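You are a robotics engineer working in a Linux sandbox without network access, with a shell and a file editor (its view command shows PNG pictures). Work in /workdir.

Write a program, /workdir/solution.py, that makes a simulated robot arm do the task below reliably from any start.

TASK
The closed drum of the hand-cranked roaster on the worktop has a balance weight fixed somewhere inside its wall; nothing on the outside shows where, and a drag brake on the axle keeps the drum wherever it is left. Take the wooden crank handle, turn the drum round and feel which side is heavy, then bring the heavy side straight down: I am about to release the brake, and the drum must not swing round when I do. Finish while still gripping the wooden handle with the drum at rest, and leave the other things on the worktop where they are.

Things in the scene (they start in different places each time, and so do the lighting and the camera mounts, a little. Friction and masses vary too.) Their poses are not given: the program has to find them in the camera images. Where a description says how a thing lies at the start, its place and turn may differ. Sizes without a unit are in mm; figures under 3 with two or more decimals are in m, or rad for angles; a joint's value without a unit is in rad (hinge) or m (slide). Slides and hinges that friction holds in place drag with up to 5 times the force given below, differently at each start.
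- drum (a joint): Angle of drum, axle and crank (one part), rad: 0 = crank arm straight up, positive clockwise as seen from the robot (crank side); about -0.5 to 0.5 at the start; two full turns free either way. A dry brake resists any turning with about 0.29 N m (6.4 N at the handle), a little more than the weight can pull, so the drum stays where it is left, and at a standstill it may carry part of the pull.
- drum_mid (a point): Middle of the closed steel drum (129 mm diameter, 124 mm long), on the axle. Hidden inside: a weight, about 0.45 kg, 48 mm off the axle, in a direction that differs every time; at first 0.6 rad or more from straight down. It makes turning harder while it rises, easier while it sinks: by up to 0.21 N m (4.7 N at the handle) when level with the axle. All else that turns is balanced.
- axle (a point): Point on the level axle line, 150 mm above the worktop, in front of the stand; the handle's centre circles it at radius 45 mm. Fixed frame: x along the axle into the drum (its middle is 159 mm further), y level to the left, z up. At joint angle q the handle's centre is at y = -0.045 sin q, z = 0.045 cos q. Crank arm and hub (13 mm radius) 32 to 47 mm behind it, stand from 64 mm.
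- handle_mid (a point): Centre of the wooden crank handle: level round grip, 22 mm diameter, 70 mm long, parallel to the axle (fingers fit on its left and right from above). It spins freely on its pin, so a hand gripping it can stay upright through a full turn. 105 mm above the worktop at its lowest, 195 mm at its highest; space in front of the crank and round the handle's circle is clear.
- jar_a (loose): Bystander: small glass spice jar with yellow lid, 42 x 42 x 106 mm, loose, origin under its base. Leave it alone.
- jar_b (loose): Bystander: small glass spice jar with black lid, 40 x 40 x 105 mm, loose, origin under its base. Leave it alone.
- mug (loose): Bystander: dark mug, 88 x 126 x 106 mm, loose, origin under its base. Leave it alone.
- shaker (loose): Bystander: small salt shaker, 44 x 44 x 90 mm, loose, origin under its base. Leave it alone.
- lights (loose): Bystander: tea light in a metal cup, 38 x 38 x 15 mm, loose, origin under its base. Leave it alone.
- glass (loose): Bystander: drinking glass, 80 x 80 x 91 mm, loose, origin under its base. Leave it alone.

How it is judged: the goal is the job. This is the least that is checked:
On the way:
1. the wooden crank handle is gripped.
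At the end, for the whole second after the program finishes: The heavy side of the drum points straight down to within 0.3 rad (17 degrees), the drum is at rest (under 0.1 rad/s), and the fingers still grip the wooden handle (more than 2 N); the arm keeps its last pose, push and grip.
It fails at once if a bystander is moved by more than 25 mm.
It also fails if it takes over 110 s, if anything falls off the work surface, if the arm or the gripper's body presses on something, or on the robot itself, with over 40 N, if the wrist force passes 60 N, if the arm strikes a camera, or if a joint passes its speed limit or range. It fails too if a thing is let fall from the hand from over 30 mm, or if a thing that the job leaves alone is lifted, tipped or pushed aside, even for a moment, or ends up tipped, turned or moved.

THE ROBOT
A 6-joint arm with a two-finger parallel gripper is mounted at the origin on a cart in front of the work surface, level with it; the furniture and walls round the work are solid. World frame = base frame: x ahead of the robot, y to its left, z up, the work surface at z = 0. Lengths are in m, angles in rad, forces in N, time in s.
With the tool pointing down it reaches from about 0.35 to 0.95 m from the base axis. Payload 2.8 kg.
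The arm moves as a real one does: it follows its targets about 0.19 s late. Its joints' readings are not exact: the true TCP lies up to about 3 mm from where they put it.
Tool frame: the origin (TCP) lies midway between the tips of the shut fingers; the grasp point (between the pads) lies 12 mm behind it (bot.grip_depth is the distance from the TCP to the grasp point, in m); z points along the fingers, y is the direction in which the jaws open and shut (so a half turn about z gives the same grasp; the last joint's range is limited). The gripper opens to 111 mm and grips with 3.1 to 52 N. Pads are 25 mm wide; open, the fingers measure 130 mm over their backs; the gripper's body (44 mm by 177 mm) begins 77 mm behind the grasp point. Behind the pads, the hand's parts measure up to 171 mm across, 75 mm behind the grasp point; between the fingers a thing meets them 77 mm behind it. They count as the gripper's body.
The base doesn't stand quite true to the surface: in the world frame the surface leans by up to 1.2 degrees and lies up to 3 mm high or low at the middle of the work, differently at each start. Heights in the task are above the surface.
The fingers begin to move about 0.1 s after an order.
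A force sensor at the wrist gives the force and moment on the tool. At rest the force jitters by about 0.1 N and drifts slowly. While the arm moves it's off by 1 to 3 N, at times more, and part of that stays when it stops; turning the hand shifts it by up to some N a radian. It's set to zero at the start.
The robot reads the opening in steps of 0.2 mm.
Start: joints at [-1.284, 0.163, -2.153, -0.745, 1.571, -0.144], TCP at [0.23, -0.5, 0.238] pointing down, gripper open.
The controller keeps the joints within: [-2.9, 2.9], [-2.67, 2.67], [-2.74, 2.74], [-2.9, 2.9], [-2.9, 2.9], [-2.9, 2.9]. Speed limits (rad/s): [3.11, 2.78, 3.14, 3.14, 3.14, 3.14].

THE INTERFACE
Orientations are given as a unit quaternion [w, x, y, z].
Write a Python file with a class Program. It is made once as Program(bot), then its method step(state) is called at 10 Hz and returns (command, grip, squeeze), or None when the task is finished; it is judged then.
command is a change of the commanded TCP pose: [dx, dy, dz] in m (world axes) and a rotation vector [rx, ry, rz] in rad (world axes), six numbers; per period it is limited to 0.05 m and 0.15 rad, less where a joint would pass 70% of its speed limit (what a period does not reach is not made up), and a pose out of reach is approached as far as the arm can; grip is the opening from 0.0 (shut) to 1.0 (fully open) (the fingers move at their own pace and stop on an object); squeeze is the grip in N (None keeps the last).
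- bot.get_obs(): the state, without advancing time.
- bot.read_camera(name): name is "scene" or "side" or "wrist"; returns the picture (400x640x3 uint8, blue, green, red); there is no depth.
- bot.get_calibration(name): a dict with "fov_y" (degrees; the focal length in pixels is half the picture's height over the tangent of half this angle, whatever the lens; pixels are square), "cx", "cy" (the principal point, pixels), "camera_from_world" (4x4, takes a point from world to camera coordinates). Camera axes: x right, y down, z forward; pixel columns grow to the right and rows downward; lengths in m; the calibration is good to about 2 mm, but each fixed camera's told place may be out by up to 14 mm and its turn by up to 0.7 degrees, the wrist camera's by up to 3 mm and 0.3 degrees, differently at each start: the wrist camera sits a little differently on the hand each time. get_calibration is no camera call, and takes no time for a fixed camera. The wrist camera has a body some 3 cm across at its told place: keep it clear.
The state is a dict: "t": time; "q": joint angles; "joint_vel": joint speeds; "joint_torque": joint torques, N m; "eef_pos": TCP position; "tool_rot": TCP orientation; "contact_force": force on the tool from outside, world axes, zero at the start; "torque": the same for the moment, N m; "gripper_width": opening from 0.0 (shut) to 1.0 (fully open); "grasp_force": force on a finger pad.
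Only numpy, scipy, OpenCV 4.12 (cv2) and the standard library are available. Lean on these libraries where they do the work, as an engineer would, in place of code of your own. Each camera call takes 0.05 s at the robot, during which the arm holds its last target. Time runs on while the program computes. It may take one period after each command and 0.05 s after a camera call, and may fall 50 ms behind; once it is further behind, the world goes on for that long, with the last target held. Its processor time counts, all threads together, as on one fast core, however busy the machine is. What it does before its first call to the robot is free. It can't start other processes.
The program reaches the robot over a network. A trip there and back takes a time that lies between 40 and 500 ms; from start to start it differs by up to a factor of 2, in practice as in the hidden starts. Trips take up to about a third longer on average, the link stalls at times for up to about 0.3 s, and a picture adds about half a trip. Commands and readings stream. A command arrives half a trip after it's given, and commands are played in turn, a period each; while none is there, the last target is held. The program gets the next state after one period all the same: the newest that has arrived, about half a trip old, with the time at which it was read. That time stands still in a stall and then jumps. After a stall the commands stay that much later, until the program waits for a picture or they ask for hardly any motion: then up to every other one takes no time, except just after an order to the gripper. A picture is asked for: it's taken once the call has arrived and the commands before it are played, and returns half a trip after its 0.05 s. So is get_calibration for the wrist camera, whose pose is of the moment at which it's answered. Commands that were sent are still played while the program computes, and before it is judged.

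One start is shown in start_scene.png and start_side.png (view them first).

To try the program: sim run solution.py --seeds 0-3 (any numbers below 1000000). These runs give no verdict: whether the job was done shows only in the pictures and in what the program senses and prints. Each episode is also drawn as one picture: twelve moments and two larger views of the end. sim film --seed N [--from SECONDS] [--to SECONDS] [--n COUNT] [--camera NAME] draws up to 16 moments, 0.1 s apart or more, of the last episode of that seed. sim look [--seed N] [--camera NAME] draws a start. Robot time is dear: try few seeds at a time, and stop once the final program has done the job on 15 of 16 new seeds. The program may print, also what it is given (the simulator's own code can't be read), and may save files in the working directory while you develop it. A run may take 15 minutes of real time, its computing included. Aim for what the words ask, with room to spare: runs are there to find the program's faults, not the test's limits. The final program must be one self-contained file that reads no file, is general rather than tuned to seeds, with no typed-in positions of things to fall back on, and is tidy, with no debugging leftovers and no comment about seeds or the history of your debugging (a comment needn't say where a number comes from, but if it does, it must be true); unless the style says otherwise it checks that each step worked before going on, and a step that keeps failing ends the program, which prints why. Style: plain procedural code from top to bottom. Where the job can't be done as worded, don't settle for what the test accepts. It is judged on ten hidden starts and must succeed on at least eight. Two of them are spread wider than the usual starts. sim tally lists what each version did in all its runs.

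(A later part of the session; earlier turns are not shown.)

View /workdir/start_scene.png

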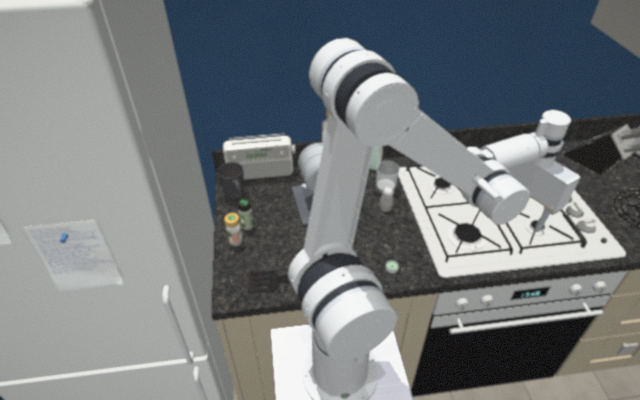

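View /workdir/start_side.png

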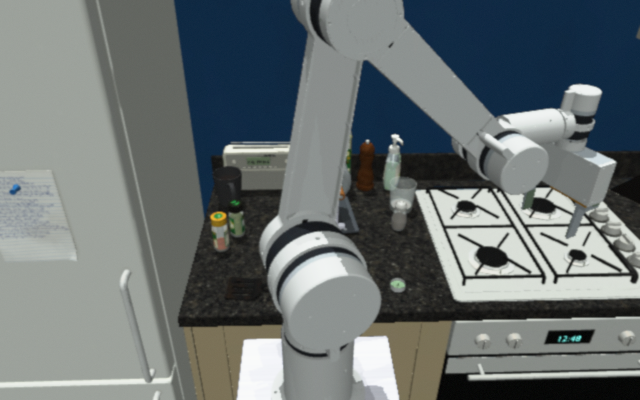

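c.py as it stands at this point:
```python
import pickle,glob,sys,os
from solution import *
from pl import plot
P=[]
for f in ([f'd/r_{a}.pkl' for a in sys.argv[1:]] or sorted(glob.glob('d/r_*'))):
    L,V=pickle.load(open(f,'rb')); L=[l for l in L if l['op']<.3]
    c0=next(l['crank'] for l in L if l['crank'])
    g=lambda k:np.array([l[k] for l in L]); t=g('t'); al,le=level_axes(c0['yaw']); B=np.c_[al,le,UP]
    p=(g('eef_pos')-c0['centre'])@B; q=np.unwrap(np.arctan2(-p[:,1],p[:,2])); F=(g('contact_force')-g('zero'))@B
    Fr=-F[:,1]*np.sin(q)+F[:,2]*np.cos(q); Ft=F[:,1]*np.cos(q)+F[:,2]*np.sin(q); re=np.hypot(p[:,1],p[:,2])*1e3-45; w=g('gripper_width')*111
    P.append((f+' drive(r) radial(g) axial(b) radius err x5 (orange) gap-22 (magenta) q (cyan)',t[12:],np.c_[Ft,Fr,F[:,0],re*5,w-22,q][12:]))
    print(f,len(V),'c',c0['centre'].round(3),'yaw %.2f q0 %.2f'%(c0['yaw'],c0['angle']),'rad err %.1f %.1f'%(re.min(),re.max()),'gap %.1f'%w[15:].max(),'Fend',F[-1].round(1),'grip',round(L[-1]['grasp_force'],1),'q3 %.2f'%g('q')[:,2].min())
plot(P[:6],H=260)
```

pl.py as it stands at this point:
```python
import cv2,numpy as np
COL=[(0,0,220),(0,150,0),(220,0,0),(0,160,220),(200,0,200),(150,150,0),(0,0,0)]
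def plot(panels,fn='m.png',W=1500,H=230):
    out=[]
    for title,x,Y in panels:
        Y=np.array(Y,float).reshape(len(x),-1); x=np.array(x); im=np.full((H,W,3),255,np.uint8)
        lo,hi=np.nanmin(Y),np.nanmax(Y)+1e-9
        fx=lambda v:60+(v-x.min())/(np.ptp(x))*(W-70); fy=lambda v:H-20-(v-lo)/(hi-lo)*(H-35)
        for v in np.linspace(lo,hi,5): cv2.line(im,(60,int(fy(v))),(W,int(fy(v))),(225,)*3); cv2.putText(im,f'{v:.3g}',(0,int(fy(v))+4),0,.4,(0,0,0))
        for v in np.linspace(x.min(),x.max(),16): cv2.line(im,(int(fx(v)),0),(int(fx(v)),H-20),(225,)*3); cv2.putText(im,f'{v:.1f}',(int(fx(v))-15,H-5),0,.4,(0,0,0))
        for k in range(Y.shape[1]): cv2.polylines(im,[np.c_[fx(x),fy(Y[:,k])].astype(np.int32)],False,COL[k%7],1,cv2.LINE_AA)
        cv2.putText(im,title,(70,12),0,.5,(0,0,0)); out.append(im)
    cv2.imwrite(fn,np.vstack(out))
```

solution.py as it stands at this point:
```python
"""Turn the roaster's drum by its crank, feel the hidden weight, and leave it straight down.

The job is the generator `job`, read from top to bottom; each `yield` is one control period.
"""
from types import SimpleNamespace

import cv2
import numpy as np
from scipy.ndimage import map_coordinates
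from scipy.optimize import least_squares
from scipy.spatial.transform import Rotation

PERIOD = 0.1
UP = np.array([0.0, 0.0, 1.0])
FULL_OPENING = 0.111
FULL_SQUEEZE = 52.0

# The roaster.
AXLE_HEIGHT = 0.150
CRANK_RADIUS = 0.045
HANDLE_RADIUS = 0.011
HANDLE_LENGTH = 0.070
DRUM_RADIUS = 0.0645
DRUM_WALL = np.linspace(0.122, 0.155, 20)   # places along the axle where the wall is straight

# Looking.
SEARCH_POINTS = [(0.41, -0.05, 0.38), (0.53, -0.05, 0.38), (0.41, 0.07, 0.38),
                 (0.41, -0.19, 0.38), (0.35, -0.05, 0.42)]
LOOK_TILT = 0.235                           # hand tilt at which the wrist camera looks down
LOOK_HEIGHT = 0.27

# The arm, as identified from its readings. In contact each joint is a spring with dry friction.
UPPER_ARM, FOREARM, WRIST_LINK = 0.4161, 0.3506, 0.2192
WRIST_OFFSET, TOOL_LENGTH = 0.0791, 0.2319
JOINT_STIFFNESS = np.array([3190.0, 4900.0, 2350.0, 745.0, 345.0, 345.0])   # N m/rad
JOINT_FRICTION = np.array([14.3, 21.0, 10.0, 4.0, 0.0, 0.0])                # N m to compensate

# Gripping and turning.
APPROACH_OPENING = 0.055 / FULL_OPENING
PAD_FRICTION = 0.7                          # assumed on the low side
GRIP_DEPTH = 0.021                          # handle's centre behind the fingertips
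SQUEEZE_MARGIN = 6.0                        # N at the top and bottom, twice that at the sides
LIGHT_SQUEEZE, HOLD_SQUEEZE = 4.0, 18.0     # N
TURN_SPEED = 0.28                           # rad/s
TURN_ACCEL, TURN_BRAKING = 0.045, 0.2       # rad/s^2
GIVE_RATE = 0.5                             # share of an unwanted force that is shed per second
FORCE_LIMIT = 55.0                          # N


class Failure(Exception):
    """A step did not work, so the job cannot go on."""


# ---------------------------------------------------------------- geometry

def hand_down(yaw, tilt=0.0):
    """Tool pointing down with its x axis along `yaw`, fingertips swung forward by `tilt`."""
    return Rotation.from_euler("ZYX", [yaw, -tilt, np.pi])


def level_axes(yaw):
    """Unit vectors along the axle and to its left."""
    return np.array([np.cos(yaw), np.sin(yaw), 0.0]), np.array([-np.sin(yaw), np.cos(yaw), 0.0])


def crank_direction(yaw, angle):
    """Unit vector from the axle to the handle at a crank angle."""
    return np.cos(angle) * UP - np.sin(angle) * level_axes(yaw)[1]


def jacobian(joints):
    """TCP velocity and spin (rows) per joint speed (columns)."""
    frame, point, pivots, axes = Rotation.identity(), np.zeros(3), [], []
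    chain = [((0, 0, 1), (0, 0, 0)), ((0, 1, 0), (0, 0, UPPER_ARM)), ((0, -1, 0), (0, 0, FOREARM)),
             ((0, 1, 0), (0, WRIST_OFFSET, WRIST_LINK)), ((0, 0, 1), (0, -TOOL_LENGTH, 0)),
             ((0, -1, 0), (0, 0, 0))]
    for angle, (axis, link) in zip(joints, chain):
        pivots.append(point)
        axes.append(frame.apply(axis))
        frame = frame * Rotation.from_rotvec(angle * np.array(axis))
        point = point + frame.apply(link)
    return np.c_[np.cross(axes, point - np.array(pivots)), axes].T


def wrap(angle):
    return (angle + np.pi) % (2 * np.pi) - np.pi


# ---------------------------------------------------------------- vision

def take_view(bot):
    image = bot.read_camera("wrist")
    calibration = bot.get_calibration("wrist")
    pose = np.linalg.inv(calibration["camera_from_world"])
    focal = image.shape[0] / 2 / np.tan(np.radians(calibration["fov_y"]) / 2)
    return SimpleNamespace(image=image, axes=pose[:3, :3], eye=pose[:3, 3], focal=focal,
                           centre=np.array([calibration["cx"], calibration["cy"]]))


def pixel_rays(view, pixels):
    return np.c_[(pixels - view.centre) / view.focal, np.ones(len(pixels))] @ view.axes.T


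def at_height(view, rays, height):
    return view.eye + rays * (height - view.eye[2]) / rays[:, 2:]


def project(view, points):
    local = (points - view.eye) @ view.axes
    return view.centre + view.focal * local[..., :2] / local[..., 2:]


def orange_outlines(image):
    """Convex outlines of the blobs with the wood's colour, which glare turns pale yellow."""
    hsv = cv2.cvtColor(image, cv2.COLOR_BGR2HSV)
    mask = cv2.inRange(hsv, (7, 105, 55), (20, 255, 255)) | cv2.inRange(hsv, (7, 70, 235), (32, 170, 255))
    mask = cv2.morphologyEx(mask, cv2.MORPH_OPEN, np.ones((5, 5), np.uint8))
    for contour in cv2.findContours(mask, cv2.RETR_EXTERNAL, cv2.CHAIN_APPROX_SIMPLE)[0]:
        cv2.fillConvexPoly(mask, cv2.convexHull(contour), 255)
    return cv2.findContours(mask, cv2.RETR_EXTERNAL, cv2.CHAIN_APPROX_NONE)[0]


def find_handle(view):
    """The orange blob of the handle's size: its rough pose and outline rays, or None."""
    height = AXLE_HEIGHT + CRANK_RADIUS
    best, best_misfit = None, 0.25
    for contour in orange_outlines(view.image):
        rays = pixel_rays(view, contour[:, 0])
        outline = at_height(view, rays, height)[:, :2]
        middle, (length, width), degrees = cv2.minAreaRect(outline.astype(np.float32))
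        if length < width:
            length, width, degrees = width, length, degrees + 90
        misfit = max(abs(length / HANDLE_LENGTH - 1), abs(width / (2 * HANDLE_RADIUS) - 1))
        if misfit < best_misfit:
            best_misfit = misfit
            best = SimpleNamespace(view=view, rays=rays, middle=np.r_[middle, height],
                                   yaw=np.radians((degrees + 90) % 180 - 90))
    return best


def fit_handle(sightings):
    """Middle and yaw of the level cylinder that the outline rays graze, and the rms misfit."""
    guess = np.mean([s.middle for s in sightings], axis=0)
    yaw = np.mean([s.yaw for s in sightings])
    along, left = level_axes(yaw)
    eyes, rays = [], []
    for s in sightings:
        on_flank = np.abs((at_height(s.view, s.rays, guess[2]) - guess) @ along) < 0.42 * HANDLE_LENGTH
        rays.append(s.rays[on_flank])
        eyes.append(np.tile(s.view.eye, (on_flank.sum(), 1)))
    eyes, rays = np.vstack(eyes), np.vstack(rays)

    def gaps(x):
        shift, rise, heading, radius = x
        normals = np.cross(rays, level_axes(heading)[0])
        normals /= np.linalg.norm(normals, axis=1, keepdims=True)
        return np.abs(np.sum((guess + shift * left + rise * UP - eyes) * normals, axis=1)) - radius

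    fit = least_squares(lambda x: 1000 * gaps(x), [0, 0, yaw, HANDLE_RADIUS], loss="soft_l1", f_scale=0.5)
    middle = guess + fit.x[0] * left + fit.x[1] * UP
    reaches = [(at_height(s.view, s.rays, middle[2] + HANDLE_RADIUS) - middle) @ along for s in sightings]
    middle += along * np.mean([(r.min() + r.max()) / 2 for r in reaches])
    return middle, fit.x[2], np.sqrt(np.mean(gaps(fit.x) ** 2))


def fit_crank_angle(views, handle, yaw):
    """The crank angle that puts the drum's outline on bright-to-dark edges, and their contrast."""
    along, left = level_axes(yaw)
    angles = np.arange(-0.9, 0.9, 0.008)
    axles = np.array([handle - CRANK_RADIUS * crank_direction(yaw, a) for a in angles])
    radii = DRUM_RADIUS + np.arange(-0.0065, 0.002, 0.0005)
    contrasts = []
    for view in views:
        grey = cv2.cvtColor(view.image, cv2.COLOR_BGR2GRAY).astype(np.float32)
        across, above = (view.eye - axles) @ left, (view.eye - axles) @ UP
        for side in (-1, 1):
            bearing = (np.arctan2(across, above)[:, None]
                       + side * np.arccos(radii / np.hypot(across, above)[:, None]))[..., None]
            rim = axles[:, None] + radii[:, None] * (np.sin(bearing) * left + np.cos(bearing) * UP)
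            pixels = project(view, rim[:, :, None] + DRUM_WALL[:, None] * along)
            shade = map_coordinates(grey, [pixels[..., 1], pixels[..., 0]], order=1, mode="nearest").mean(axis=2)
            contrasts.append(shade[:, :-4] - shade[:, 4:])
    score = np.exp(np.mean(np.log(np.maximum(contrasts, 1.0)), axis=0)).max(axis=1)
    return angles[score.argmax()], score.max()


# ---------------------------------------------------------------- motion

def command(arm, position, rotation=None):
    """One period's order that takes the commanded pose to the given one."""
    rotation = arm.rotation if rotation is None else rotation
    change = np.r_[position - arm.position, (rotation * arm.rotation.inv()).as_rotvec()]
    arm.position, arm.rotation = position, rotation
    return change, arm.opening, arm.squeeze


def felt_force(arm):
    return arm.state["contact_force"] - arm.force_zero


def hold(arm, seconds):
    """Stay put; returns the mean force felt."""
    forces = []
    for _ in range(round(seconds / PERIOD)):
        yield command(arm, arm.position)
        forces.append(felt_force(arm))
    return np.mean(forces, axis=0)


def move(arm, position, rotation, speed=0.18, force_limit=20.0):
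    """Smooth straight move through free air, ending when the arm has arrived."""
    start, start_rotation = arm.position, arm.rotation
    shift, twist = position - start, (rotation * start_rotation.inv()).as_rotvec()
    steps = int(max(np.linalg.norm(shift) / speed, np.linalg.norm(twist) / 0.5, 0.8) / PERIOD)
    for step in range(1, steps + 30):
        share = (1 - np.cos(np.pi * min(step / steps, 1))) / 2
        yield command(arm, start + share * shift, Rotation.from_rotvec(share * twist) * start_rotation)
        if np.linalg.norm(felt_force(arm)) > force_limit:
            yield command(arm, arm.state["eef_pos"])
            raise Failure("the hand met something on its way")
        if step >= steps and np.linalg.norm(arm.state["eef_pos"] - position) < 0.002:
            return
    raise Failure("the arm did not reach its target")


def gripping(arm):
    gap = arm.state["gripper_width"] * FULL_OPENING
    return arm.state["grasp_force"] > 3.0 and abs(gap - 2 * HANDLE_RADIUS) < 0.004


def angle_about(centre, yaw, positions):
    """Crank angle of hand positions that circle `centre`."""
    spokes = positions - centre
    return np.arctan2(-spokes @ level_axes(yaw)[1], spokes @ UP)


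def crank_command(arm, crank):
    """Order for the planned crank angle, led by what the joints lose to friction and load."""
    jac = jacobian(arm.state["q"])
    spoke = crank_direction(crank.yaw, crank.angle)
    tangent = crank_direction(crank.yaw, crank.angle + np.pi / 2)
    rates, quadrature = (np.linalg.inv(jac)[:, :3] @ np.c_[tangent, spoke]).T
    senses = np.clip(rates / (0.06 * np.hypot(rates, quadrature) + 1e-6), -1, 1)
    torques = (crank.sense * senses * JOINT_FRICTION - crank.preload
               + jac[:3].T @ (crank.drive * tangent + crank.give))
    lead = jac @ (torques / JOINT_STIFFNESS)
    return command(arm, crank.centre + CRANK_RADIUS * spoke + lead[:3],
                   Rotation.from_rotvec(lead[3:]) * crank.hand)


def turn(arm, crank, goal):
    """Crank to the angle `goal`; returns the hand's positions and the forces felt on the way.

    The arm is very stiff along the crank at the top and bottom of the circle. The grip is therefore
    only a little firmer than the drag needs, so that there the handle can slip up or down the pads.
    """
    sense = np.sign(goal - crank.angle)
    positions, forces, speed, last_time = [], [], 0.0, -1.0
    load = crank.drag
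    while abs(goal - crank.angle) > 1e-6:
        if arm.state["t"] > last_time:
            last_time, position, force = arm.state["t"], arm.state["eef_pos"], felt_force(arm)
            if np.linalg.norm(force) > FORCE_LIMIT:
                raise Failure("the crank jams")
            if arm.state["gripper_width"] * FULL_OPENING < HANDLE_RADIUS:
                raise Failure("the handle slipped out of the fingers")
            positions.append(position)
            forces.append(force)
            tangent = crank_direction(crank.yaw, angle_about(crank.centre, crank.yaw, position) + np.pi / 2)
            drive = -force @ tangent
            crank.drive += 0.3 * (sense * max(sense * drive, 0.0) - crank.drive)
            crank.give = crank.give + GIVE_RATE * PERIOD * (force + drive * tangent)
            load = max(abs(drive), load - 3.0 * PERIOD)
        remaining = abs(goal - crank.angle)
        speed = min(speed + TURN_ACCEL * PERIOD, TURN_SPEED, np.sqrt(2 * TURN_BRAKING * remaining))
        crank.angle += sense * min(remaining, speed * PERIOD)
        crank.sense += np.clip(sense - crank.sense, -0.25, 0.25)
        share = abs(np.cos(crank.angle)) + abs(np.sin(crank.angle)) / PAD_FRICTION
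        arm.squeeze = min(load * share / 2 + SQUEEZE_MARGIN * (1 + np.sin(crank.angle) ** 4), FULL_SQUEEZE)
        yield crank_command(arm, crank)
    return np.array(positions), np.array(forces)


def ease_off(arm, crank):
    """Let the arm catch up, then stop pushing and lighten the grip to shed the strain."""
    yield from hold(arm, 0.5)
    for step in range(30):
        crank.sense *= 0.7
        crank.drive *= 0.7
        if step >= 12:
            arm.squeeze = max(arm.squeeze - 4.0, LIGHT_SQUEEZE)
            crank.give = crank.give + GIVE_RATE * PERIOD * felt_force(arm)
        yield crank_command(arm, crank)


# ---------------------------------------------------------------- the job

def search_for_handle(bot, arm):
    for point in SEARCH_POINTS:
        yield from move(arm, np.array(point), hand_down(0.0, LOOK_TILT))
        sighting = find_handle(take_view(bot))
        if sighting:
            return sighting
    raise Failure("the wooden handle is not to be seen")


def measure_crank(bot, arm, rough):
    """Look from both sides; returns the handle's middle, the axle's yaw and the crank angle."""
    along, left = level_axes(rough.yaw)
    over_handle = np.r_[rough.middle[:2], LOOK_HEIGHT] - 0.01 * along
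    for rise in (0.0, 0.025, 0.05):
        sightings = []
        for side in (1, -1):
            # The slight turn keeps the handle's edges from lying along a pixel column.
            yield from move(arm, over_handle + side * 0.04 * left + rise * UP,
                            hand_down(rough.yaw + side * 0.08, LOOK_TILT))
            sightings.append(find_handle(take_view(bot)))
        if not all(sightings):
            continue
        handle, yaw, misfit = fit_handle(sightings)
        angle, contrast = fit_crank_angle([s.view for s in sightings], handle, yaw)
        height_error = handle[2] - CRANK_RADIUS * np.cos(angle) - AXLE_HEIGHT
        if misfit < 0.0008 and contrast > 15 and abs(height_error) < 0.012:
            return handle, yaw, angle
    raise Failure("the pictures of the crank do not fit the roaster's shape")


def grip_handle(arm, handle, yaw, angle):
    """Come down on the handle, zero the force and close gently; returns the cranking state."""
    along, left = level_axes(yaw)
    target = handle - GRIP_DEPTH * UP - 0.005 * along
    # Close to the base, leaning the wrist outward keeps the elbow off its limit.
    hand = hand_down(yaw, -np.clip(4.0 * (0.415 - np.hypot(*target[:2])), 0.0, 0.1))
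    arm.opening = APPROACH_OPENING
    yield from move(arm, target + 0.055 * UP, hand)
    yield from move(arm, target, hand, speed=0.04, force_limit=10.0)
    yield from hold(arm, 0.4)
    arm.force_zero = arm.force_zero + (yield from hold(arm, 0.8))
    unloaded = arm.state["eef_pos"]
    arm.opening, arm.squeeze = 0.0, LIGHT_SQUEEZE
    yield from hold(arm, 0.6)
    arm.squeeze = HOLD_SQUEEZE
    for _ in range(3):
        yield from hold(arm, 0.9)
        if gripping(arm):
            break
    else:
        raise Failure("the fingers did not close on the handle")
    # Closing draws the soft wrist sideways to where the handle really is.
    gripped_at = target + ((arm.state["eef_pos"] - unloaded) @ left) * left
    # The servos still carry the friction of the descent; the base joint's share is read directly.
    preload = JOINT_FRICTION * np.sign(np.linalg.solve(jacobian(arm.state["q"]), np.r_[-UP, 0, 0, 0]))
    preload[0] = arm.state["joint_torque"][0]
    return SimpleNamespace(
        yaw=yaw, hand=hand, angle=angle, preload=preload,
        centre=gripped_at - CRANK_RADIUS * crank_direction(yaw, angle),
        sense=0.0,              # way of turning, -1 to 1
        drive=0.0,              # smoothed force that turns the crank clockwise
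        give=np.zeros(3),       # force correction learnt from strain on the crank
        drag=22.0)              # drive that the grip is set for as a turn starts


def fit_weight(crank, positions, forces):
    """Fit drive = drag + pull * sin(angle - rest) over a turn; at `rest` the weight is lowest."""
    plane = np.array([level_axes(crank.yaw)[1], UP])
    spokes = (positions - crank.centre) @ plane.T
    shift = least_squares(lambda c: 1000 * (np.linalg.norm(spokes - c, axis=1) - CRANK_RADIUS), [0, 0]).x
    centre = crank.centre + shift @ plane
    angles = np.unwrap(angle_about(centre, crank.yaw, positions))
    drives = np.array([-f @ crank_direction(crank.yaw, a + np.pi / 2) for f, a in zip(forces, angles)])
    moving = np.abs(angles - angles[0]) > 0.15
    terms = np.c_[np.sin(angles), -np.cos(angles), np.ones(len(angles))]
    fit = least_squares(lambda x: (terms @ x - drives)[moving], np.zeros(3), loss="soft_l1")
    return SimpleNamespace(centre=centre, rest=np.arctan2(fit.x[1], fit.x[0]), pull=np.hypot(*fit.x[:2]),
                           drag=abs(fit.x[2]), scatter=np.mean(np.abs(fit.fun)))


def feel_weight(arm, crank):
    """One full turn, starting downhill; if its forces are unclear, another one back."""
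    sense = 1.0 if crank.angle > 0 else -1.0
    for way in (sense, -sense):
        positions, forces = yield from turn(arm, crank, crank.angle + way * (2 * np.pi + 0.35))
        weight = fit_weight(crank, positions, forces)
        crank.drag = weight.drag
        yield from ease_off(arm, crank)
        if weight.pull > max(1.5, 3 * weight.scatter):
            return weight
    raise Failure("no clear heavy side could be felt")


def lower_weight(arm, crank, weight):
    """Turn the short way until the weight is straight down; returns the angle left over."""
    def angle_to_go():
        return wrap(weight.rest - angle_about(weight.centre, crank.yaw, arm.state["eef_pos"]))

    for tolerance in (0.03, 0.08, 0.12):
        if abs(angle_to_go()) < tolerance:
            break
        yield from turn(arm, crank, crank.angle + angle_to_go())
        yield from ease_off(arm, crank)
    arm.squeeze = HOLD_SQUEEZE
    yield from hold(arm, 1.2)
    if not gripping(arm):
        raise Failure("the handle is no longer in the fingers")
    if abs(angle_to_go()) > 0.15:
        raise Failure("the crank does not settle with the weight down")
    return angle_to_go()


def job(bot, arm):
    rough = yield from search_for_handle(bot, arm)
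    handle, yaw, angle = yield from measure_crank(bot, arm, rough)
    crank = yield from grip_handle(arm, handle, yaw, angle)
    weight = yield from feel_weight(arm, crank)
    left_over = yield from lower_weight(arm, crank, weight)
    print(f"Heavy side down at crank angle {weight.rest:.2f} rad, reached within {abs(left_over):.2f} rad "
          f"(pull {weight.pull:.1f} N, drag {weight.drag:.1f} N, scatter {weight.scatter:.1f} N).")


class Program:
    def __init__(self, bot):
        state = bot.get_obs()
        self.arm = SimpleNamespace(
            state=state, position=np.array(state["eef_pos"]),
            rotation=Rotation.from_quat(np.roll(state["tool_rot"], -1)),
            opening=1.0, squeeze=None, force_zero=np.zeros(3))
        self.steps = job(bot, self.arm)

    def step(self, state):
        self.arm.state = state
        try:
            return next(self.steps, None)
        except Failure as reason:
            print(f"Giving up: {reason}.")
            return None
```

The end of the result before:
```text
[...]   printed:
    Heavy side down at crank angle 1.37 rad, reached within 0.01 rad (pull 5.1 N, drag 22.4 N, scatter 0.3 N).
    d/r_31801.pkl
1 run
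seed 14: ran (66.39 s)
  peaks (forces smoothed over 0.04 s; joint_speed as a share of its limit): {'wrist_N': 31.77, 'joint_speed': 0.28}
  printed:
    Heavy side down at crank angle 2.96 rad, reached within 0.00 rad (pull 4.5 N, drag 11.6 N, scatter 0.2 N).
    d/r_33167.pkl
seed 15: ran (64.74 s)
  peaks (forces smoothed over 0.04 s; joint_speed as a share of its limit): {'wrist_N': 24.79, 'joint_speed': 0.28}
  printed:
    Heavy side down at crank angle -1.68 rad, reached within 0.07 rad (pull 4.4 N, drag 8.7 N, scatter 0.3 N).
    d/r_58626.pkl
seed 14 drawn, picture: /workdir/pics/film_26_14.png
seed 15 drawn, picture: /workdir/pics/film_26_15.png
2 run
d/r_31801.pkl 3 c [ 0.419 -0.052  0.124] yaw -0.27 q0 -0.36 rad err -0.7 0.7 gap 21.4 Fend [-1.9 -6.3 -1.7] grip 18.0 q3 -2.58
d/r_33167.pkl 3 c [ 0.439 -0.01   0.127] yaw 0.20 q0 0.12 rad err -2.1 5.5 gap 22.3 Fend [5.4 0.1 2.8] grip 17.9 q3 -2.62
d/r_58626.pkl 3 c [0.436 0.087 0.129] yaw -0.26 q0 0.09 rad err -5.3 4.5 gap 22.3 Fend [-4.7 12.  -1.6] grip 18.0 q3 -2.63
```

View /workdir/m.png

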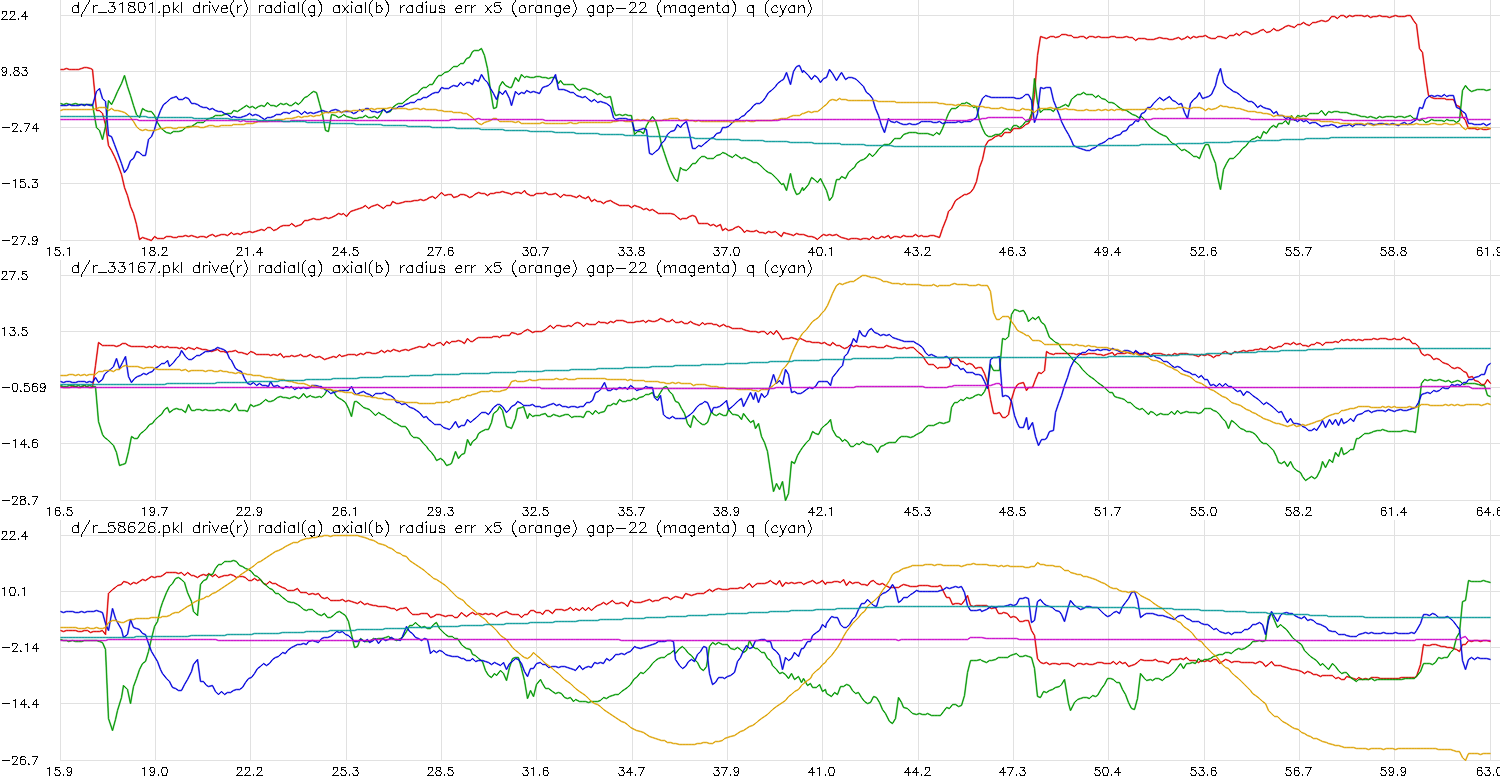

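```bash
cd /workdir; python3 - <<'E'
s=open('solution.py').read()
def rep(a,b):
    global s
    assert s.count(a)==1,a
    s=s.replace(a,b)
i,j=s.index("def ease_off("),s.index("# ---------------------------------------------------------------- the job")
s=s[:i]+'''def ease_off(arm, crank):
    """Stop pushing: take the command back to where the hand is, and lighten the grip to shed strain."""
    yield from hold(arm, 0.6)
    yield from wait_until_still(arm, 0.4)
    for position, rotation in blend(arm, *read_pose(arm.state), steps=6):
        yield command(arm, position, rotation)
    crank.sense = crank.drive = 0.0
    for arm.squeeze in np.linspace(arm.squeeze, LIGHT_SQUEEZE, 5):
        yield command(arm, arm.position)
    yield from hold(arm, 0.8)


'''.replace("for arm.squeeze in np.linspace(arm.squeeze, LIGHT_SQUEEZE, 5):\n","for squeeze in np.linspace(arm.squeeze, LIGHT_SQUEEZE, 5):\n        arm.squeeze = squeeze\n")+s[j:]
i,j=s.index("def move("),s.index("def gripping(")
s=s[:i]+'''def wait_until_still(arm, seconds):
    """Hold until the hand has stayed in one place for `seconds`."""
    since = arm.state
    for _ in range(60):
        yield command(arm, arm.position)
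        if np.linalg.norm(arm.state["eef_pos"] - since["eef_pos"]) > 0.0003:
            since = arm.state
        elif arm.state["t"] - since["t"] >= seconds:
            return
    raise Failure("the hand does not come to rest")


def blend(arm, position, rotation, steps):
    """Poses that lead smoothly from the commanded pose to the given one."""
    shift, twist = position - arm.position, (rotation * arm.rotation.inv()).as_rotvec()
    shares = (1 - np.cos(np.pi * np.arange(1, steps + 1) / steps)) / 2
    return [(arm.position + s * shift, Rotation.from_rotvec(s * twist) * arm.rotation) for s in shares]


def move(arm, position, rotation, speed=0.18, force_limit=20.0):
    """Straight move through free air, ending when the arm has arrived."""
    seconds = max(np.linalg.norm(position - arm.position) / speed,
                  (rotation * arm.rotation.inv()).magnitude() / 0.5, 0.8)
    path = blend(arm, position, rotation, int(seconds / PERIOD))
    for step, pose in enumerate(path + path[-1:] * 30, start=1):
        yield command(arm, *pose)
        if np.linalg.norm(felt_force(arm)) > force_limit:
            yield command(arm, arm.state["eef_pos"])
            raise Failure("the hand met something on its way")
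        if step >= len(path) and np.linalg.norm(arm.state["eef_pos"] - position) < 0.002:
            return
    raise Failure("the arm did not reach its target")


'''+s[j:]
rep("def felt_force(",'''def read_pose(state):
    return np.array(state["eef_pos"]), Rotation.from_quat(np.roll(state["tool_rot"], -1))


def felt_force(''')
rep('    unloaded = arm.state["eef_pos"]\n','    arm.position, arm.rotation = read_pose(arm.state)   # settled in free air, it is on its target\n')
rep('gripped_at = target + ((arm.state["eef_pos"] - unloaded) @ left) * left','gripped_at = arm.position + ((arm.state["eef_pos"] - arm.position) @ left) * left')
rep("hand=hand,","hand=arm.rotation,")
rep("    yield from hold(arm, 1.2)\n","    yield from wait_until_still(arm, 2.5)\n")
rep('''        self.arm = SimpleNamespace(
            state=state, position=np.array(state["eef_pos"]),
            rotation=Rotation.from_quat(np.roll(state["tool_rot"], -1)),
            opening=1.0, squeeze=None, force_zero=np.zeros(3))
''','''        position, rotation = read_pose(state)
        self.arm = SimpleNamespace(state=state, position=position, rotation=rotation,
                                   opening=1.0, squeeze=None, force_zero=np.zeros(3))
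''')
open('solution.py','w').write(s)
E
cat solution.py tail.txt > dev.py; mv d/r_* old; sim run dev.py --seeds 14-16; python3 c.py
```

View /workdir/m.png

```text
seed 14: ran (66.49 s)
  peaks (forces smoothed over 0.04 s; joint_speed as a share of its limit): {'wrist_N': 31.2, 'joint_speed': 0.28}
  printed:
    Heavy side down at crank angle 2.96 rad, reached within 0.00 rad (pull 4.5 N, drag 11.6 N, scatter 0.2 N).
    d/r_33167.pkl
seed 15: ran (64.94 s)
  peaks (forces smoothed over 0.04 s; joint_speed as a share of its limit): {'wrist_N': 24.85, 'joint_speed': 0.28}
  printed:
    Heavy side down at crank angle -1.68 rad, reached within 0.08 rad (pull 4.4 N, drag 8.7 N, scatter 0.2 N).
    d/r_58626.pkl
seed 16: ran (62.14 s)
  peaks (forces smoothed over 0.04 s; joint_speed as a share of its limit): {'wrist_N': 29.44, 'joint_speed': 0.29}
  printed:
    Heavy side down at crank angle -1.25 rad, reached within 0.07 rad (pull 4.9 N, drag 9.5 N, scatter 0.3 N).
    d/r_90161.pkl
seed 14 drawn, picture: /workdir/pics/film_29_14.png
seed 15 drawn, picture: /workdir/pics/film_29_15.png
seed 16 drawn, picture: /workdir/pics/film_29_16.png
3 run
d/r_33167.pkl 3 c [ 0.439 -0.011  0.128] yaw 0.20 q0 0.12 rad err -4.3 7.1 gap 22.8 Fend [-10.6   6.1   4. ] grip 18.0 q3 -2.62
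d/r_58626.pkl 3 c [0.437 0.086 0.13 ] yaw -0.26 q0 0.09 rad err -4.4 4.2 gap 21.9 Fend [ 4.6 -6.   3. ] grip 18.0 q3 -2.63
d/r_90161.pkl 3 c [ 0.428 -0.115  0.133] yaw -0.10 q0 0.12 rad err -1.6 7.5 gap 23.2 Fend [-9.3 11.  -0.5] grip 18.0 q3 -2.60
```

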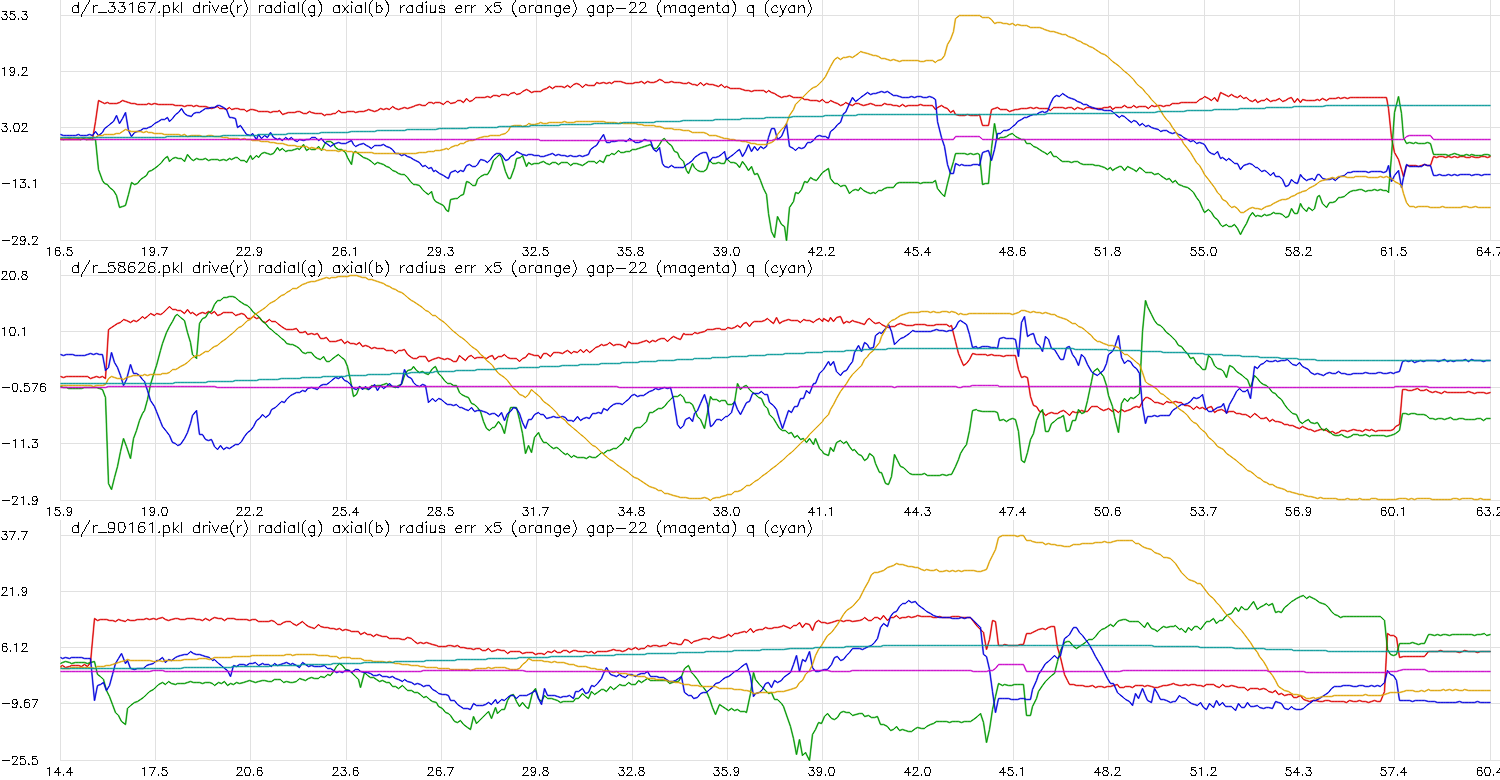

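```bash
cd /workdir; cat > k4.py <<'E'
import pickle
from solution import *
from pl import plot
P=[]
for n in (33167,90161):
    L=pickle.load(open(f'd/r_{n}.pkl','rb'))[0]; L=[l for l in L if l['crank']][:268]
    g=lambda k:np.array([l[k] for l in L]); t=g('t'); q=g('q'); jt=g('joint_torque'); QC=[]
    for l in L:
        arm=SimpleNamespace(state=l,position=l['cmd'],rotation=Rotation.identity(),opening=0,squeeze=0); crank_command(arm,SimpleNamespace(**l['crank']))
        p,r=read_pose(l); QC.append(l['q']+np.linalg.solve(jacobian(l['q']),np.r_[arm.position-p,(arm.rotation*r.inv()).as_rotvec()]))
    QC=np.array(QC); tc=np.arange(len(t))*.1; tc+=np.median(t-tc)
    d=min(np.arange(.3,1.2,.01),key=lambda d:np.std(q[:,5]-np.interp(t-d,tc,QC[:,5])))-.03; print(d)
    e=np.array([np.interp(t-d,tc,QC[:,k]) for k in range(6)]).T-q
    I=jt-JOINT_STIFFNESS*e
    ext=np.array([jacobian(l['q'])[:3].T@(l['contact_force']-l['zero']) for l in L])
    P+=[('I+g 1..5',t,(I-I[0])[:,:5]),('err mrad',t,e[:,:5]*1e3),('ext torque, |F|',t,np.c_[ext[:,:5],np.linalg.norm(g('contact_force'),axis=1)])]
plot(P,H=210)
E
python3 k4.py
```

View /workdir/m.png

```text
0.8000000000000005
0.6700000000000004
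```

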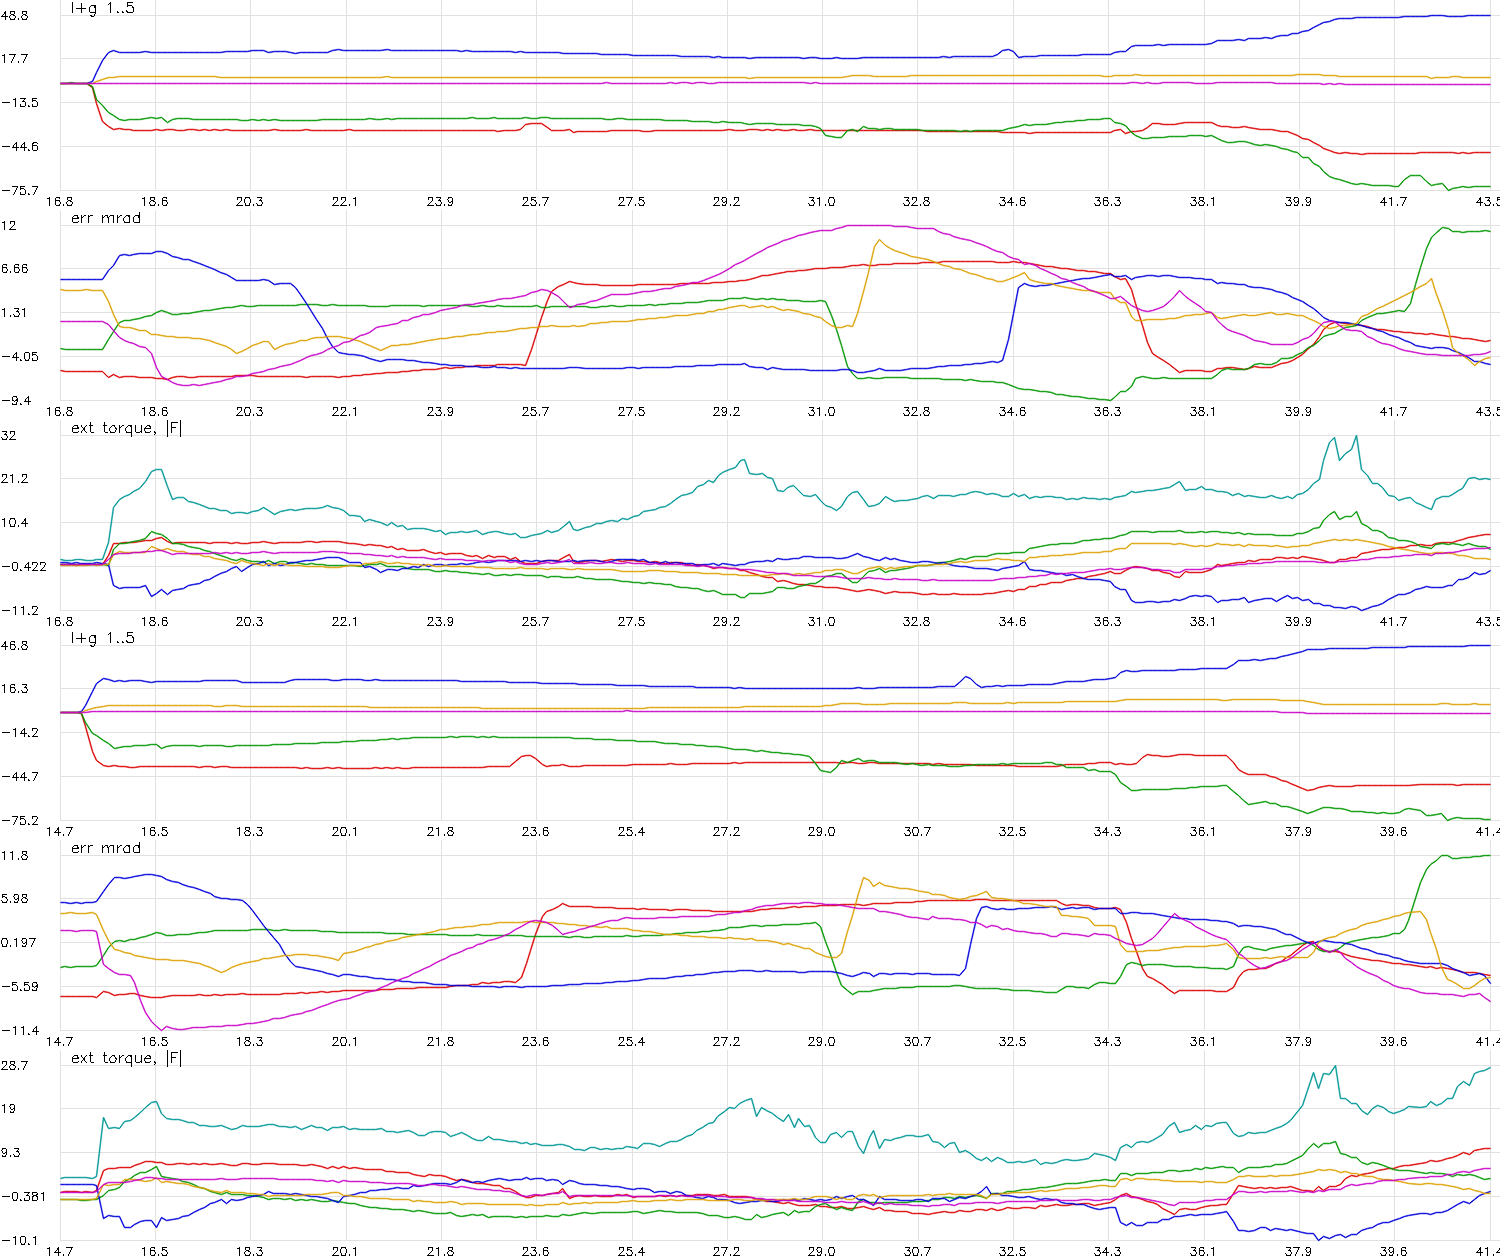

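```bash
cd /workdir; python3 - <<'E'
s=open('solution.py').read()
def rep(a,b):
    global s
    assert s.count(a)==1,a
    s=s.replace(a,b)
rep("returns the hand's positions and the forces felt on the way.","stop there, and log the hand's positions and forces on the way.")
rep("Crank to the angle `goal`; stop","Crank to the angle `goal`, stop")
rep("    positions, forces, speed, last_time = [], [], 0.0, -1.0\n    load = crank.drag\n","    speed, load, last_time = 0.0, crank.drag, -1.0\n")
rep("            positions.append(position)\n            forces.append(force)\n","            crank.positions.append(position)\n            crank.forces.append(force)\n")
rep("    return np.array(positions), np.array(forces)\n","    yield from hold(arm, 0.6)\n    yield from wait_until_still(arm, 0.3)\n")
rep("    yield from hold(arm, 0.6)\n    yield from wait_until_still(arm, 0.4)\n","")
rep("    crank.sense = crank.drive = 0.0\n",""); rep("def ease_off(arm, crank)","def ease_off(arm)")
rep("preload=preload,\n","preload=preload, positions=[], forces=[],\n")
i,j=s.index("def angle_about("),s.index("def crank_command(")
s=s[:i]+'''def rough_angle(crank, position):
    """Crank angle of a hand position on the planned circle."""
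    spoke = position - crank.centre
    return np.arctan2(-spoke @ level_axes(crank.yaw)[1], spoke @ UP)


def true_angles(crank, positions):
    """Crank angles along a hand path that includes a full turn.

    The handle may slip up or down the pads but not sideways. So its sideways place gives its height,
    except at the sides of the circle, where the slip found before and after is carried across.
    """
    spokes = np.array(positions) - crank.centre
    across, above = spokes @ level_axes(crank.yaw)[1], spokes @ UP
    across -= (across.min() + across.max()) / 2
    clear = np.flatnonzero(np.abs(across) < 0.88 * CRANK_RADIUS)
    slip = above[clear] - np.sign(above[clear]) * np.sqrt(CRANK_RADIUS ** 2 - across[clear] ** 2)
    return np.unwrap(np.arctan2(-across, above - np.interp(np.arange(len(above)), clear, slip)))


'''+s[j:]
rep("angle_about(crank.centre, crank.yaw, position)","rough_angle(crank, position)")
i,j=s.index("def fit_weight("),s.index("def job(")
s=s[:i]+'''def fit_weight(crank, first):
    """Fit drive = drag + pull * sin(angle - rest) from sample `first` on; at `rest` the weight is lowest."""
    angles = true_angles(crank, crank.positions)[first:]
    drives = np.array([-force @ crank_direction(crank.yaw, angle + np.pi / 2)
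                       for force, angle in zip(crank.forces[first:], angles)])
    moving = np.abs(angles - angles[0]) > 0.15
    terms = np.c_[np.sin(angles), -np.cos(angles), np.ones(len(angles))]
    fit = least_squares(lambda x: (terms @ x - drives)[moving], np.zeros(3), loss="soft_l1")
    return SimpleNamespace(rest=np.arctan2(fit.x[1], fit.x[0]), pull=np.hypot(*fit.x[:2]),
                           drag=abs(fit.x[2]), scatter=np.mean(np.abs(fit.fun)))


def feel_weight(arm, crank):
    """One full turn, starting downhill; if its forces are unclear, another one back."""
    sense = 1.0 if crank.angle > 0 else -1.0
    for way in (sense, -sense):
        first = len(crank.positions)
        yield from turn(arm, crank, crank.angle + way * (2 * np.pi + 0.35))
        weight = fit_weight(crank, first)
        crank.drag = weight.drag
        if weight.pull > max(1.5, 3 * weight.scatter):
            return weight
    raise Failure("no clear heavy side could be felt")


def lower_weight(arm, crank, weight):
    """Turn the short way until the weight is straight down; returns the angle left over."""
    def angle_to_go():
        return wrap(weight.rest - true_angles(crank, crank.positions + [arm.state["eef_pos"]])[-1])

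    for tolerance in (0.03, 0.05, 0.08):
        if abs(angle_to_go()) < tolerance:
            break
        yield from turn(arm, crank, crank.angle + angle_to_go())
    yield from ease_off(arm)
    arm.squeeze = HOLD_SQUEEZE
    yield from wait_until_still(arm, 2.5)
    if not gripping(arm):
        raise Failure("the handle is no longer in the fingers")
    if abs(angle_to_go()) > 0.15:
        raise Failure("the crank does not settle with the weight down")
    return angle_to_go()


'''+s[j:]
open('solution.py','w').write(s)
E
cat > f.py <<'E'
import pickle,glob,sys
from solution import *
for f in sorted(glob.glob(sys.argv[1])):
    L=[l for l in pickle.load(open(f,'rb'))[0] if l['crank']]; c=SimpleNamespace(**L[0]['crank'])
    P=[l['eef_pos'] for l in L]; F=[l['contact_force']-l['zero'] for l in L]; c.positions,c.forces=P[:274],F[:274]; w=fit_weight(c,0)
    a=true_angles(c,P); d=np.array([-x@crank_direction(c.yaw,q+np.pi/2) for x,q in zip(F,a)]); m=(np.arange(len(a))>300)&(abs(a-a[-1])>.1)&(abs(a-a[-1])<.5)
    sg=np.sign(d[m].mean()); err=np.mean(np.arcsin(np.clip((d[m]-sg*w.drag)/w.pull,-1,1))+a[-1]-a[m])
    print(f,{k:round(float(v),2) for k,v in vars(w).items()},'final err %.2f, from last-leg forces %.2f'%(wrap(a[-1]-w.rest),err),'span %.1f'%(1e3*np.ptp(np.array(P)@level_axes(c.yaw)[1])))
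E
python3 f.py 'old/r_*'; python3 f.py 'd/r_*'; cat solution.py tail.txt > dev.py; mv d/r_* old; sim run dev.py --seeds 15-17; python3 f.py 'd/r_*'; python3 c.py
```

View /workdir/m.png

```text
old/r_1489.pkl {'rest': 1.5, 'pull': 5.05, 'drag': 22.31, 'scatter': 0.25} final err 0.02, from last-leg forces 0.01 span 89.9
old/r_15407.pkl {'rest': 2.22, 'pull': 4.48, 'drag': 18.81, 'scatter': 0.25} final err 0.02, from last-leg forces 0.01 span 90.0
old/r_21168.pkl {'rest': -2.78, 'pull': 4.58, 'drag': 17.56, 'scatter': 0.26} final err -0.02, from last-leg forces -0.03 span 90.2
old/r_31801.pkl {'rest': 1.37, 'pull': 5.08, 'drag': 22.41, 'scatter': 0.25} final err -0.02, from last-leg forces -0.01 span 89.7
old/r_33167.pkl {'rest': 2.95, 'pull': 4.41, 'drag': 11.52, 'scatter': 0.23} final err 0.02, from last-leg forces -0.04 span 89.9
old/r_34870.pkl {'rest': -2.13, 'pull': 4.82, 'drag': 10.28, 'scatter': 0.25} final err -0.03, from last-leg forces -0.05 span 90.1
old/r_44209.pkl {'rest': 1.4, 'pull': 5.11, 'drag': 14.17, 'scatter': 0.24} final err 0.06, from last-leg forces 0.10 span 89.9
old/r_54048.pkl {'rest': -2.9, 'pull': 4.31, 'drag': 22.45, 'scatter': 0.24} final err 0.03, from last-leg forces 0.01 span 89.8
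old/r_58626.pkl {'rest': -1.67, 'pull': 4.38, 'drag': 8.67, 'scatter': 0.25} final err -0.10, from last-leg forces -0.11 span 89.9
old/r_65293.pkl {'rest': -1.74, 'pull': 4.44, 'drag': 16.69, 'scatter': 0.24} final err -0.05, from last-leg forces -0.07 span 89.9
d/r_33167.pkl {'rest': 2.95, 'pull': 4.4, 'drag': 11.51, 'scatter': 0.23} final err 0.03, from last-leg forces 0.02 span 90.1
d/r_58626.pkl {'rest': -1.67, 'pull': 4.39, 'drag': 8.69, 'scatter': 0.25} final err -0.10, from last-leg forces -0.13 span 89.8
d/r_90161.pkl {'rest': -1.21, 'pull': 4.87, 'drag': 9.33, 'scatter': 0.26} final err 0.09, from last-leg forces 0.14 span 89.8
seed 15: ran (66.24 s)
  peaks (forces smoothed over 0.04 s; joint_speed as a share of its limit): {'wrist_N': 24.85, 'joint_speed': 0.28}
  printed:
    Heavy side down at crank angle -1.67 rad, reached within 0.00 rad (pull 4.4 N, drag 8.7 N, scatter 0.3 N).
    d/r_58626.pkl
seed 16: ran (60.04 s)
  peaks (forces smoothed over 0.04 s; joint_speed as a share of its limit): {'wrist_N': 29.44, 'joint_speed': 0.29}
  printed:
    Heavy side down at crank angle -1.21 rad, reached within 0.01 rad (pull 4.9 N, drag 9.3 N, scatter 0.3 N).
    d/r_90161.pkl
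seed 17: ran (61.2 s)
  peaks (forces smoothed over 0.04 s; joint_speed as a share of its limit): {'wrist_N': 31.08, 'joint_speed': 0.31}
  printed:
    Heavy side down at crank angle -2.64 rad, reached within 0.01 rad (pull 4.8 N, drag 22.3 N, scatter 0.3 N).
    d/r_84074.pkl
seed 15 drawn, picture: /workdir/pics/film_32_15.png
seed 16 drawn, picture: /workdir/pics/film_32_16.png
seed 17 drawn, picture: /workdir/pics/film_32_17.png
3 run
d/r_58626.pkl {'rest': -1.67, 'pull': 4.39, 'drag': 8.69, 'scatter': 0.25} final err -0.00, from last-leg forces -0.02 span 89.8
d/r_84074.pkl {'rest': -2.64, 'pull': 4.81, 'drag': 22.34, 'scatter': 0.25} final err -0.01, from last-leg forces -0.00 span 90.0
d/r_90161.pkl {'rest': -1.21, 'pull': 4.87, 'drag': 9.33, 'scatter': 0.26} final err -0.01, from last-leg forces 0.01 span 89.8
d/r_58626.pkl 3 c [0.437 0.086 0.13 ] yaw -0.26 q0 0.09 rad err -4.6 4.2 gap 21.7 Fend [-0.4  3.3 -5.1] grip 18.0 q3 -2.63
d/r_84074.pkl 3 c [ 0.425 -0.039  0.129] yaw -0.08 q0 -0.28 rad err -0.7 1.0 gap 21.9 Fend [-3.1  4.5  4.5] grip 18.0 q3 -2.64
d/r_90161.pkl 3 c [ 0.428 -0.115  0.133] yaw -0.10 q0 0.12 rad err -1.3 5.9 gap 21.9 Fend [-10.2  10.9   1.7] grip 18.0 q3 -2.60
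```

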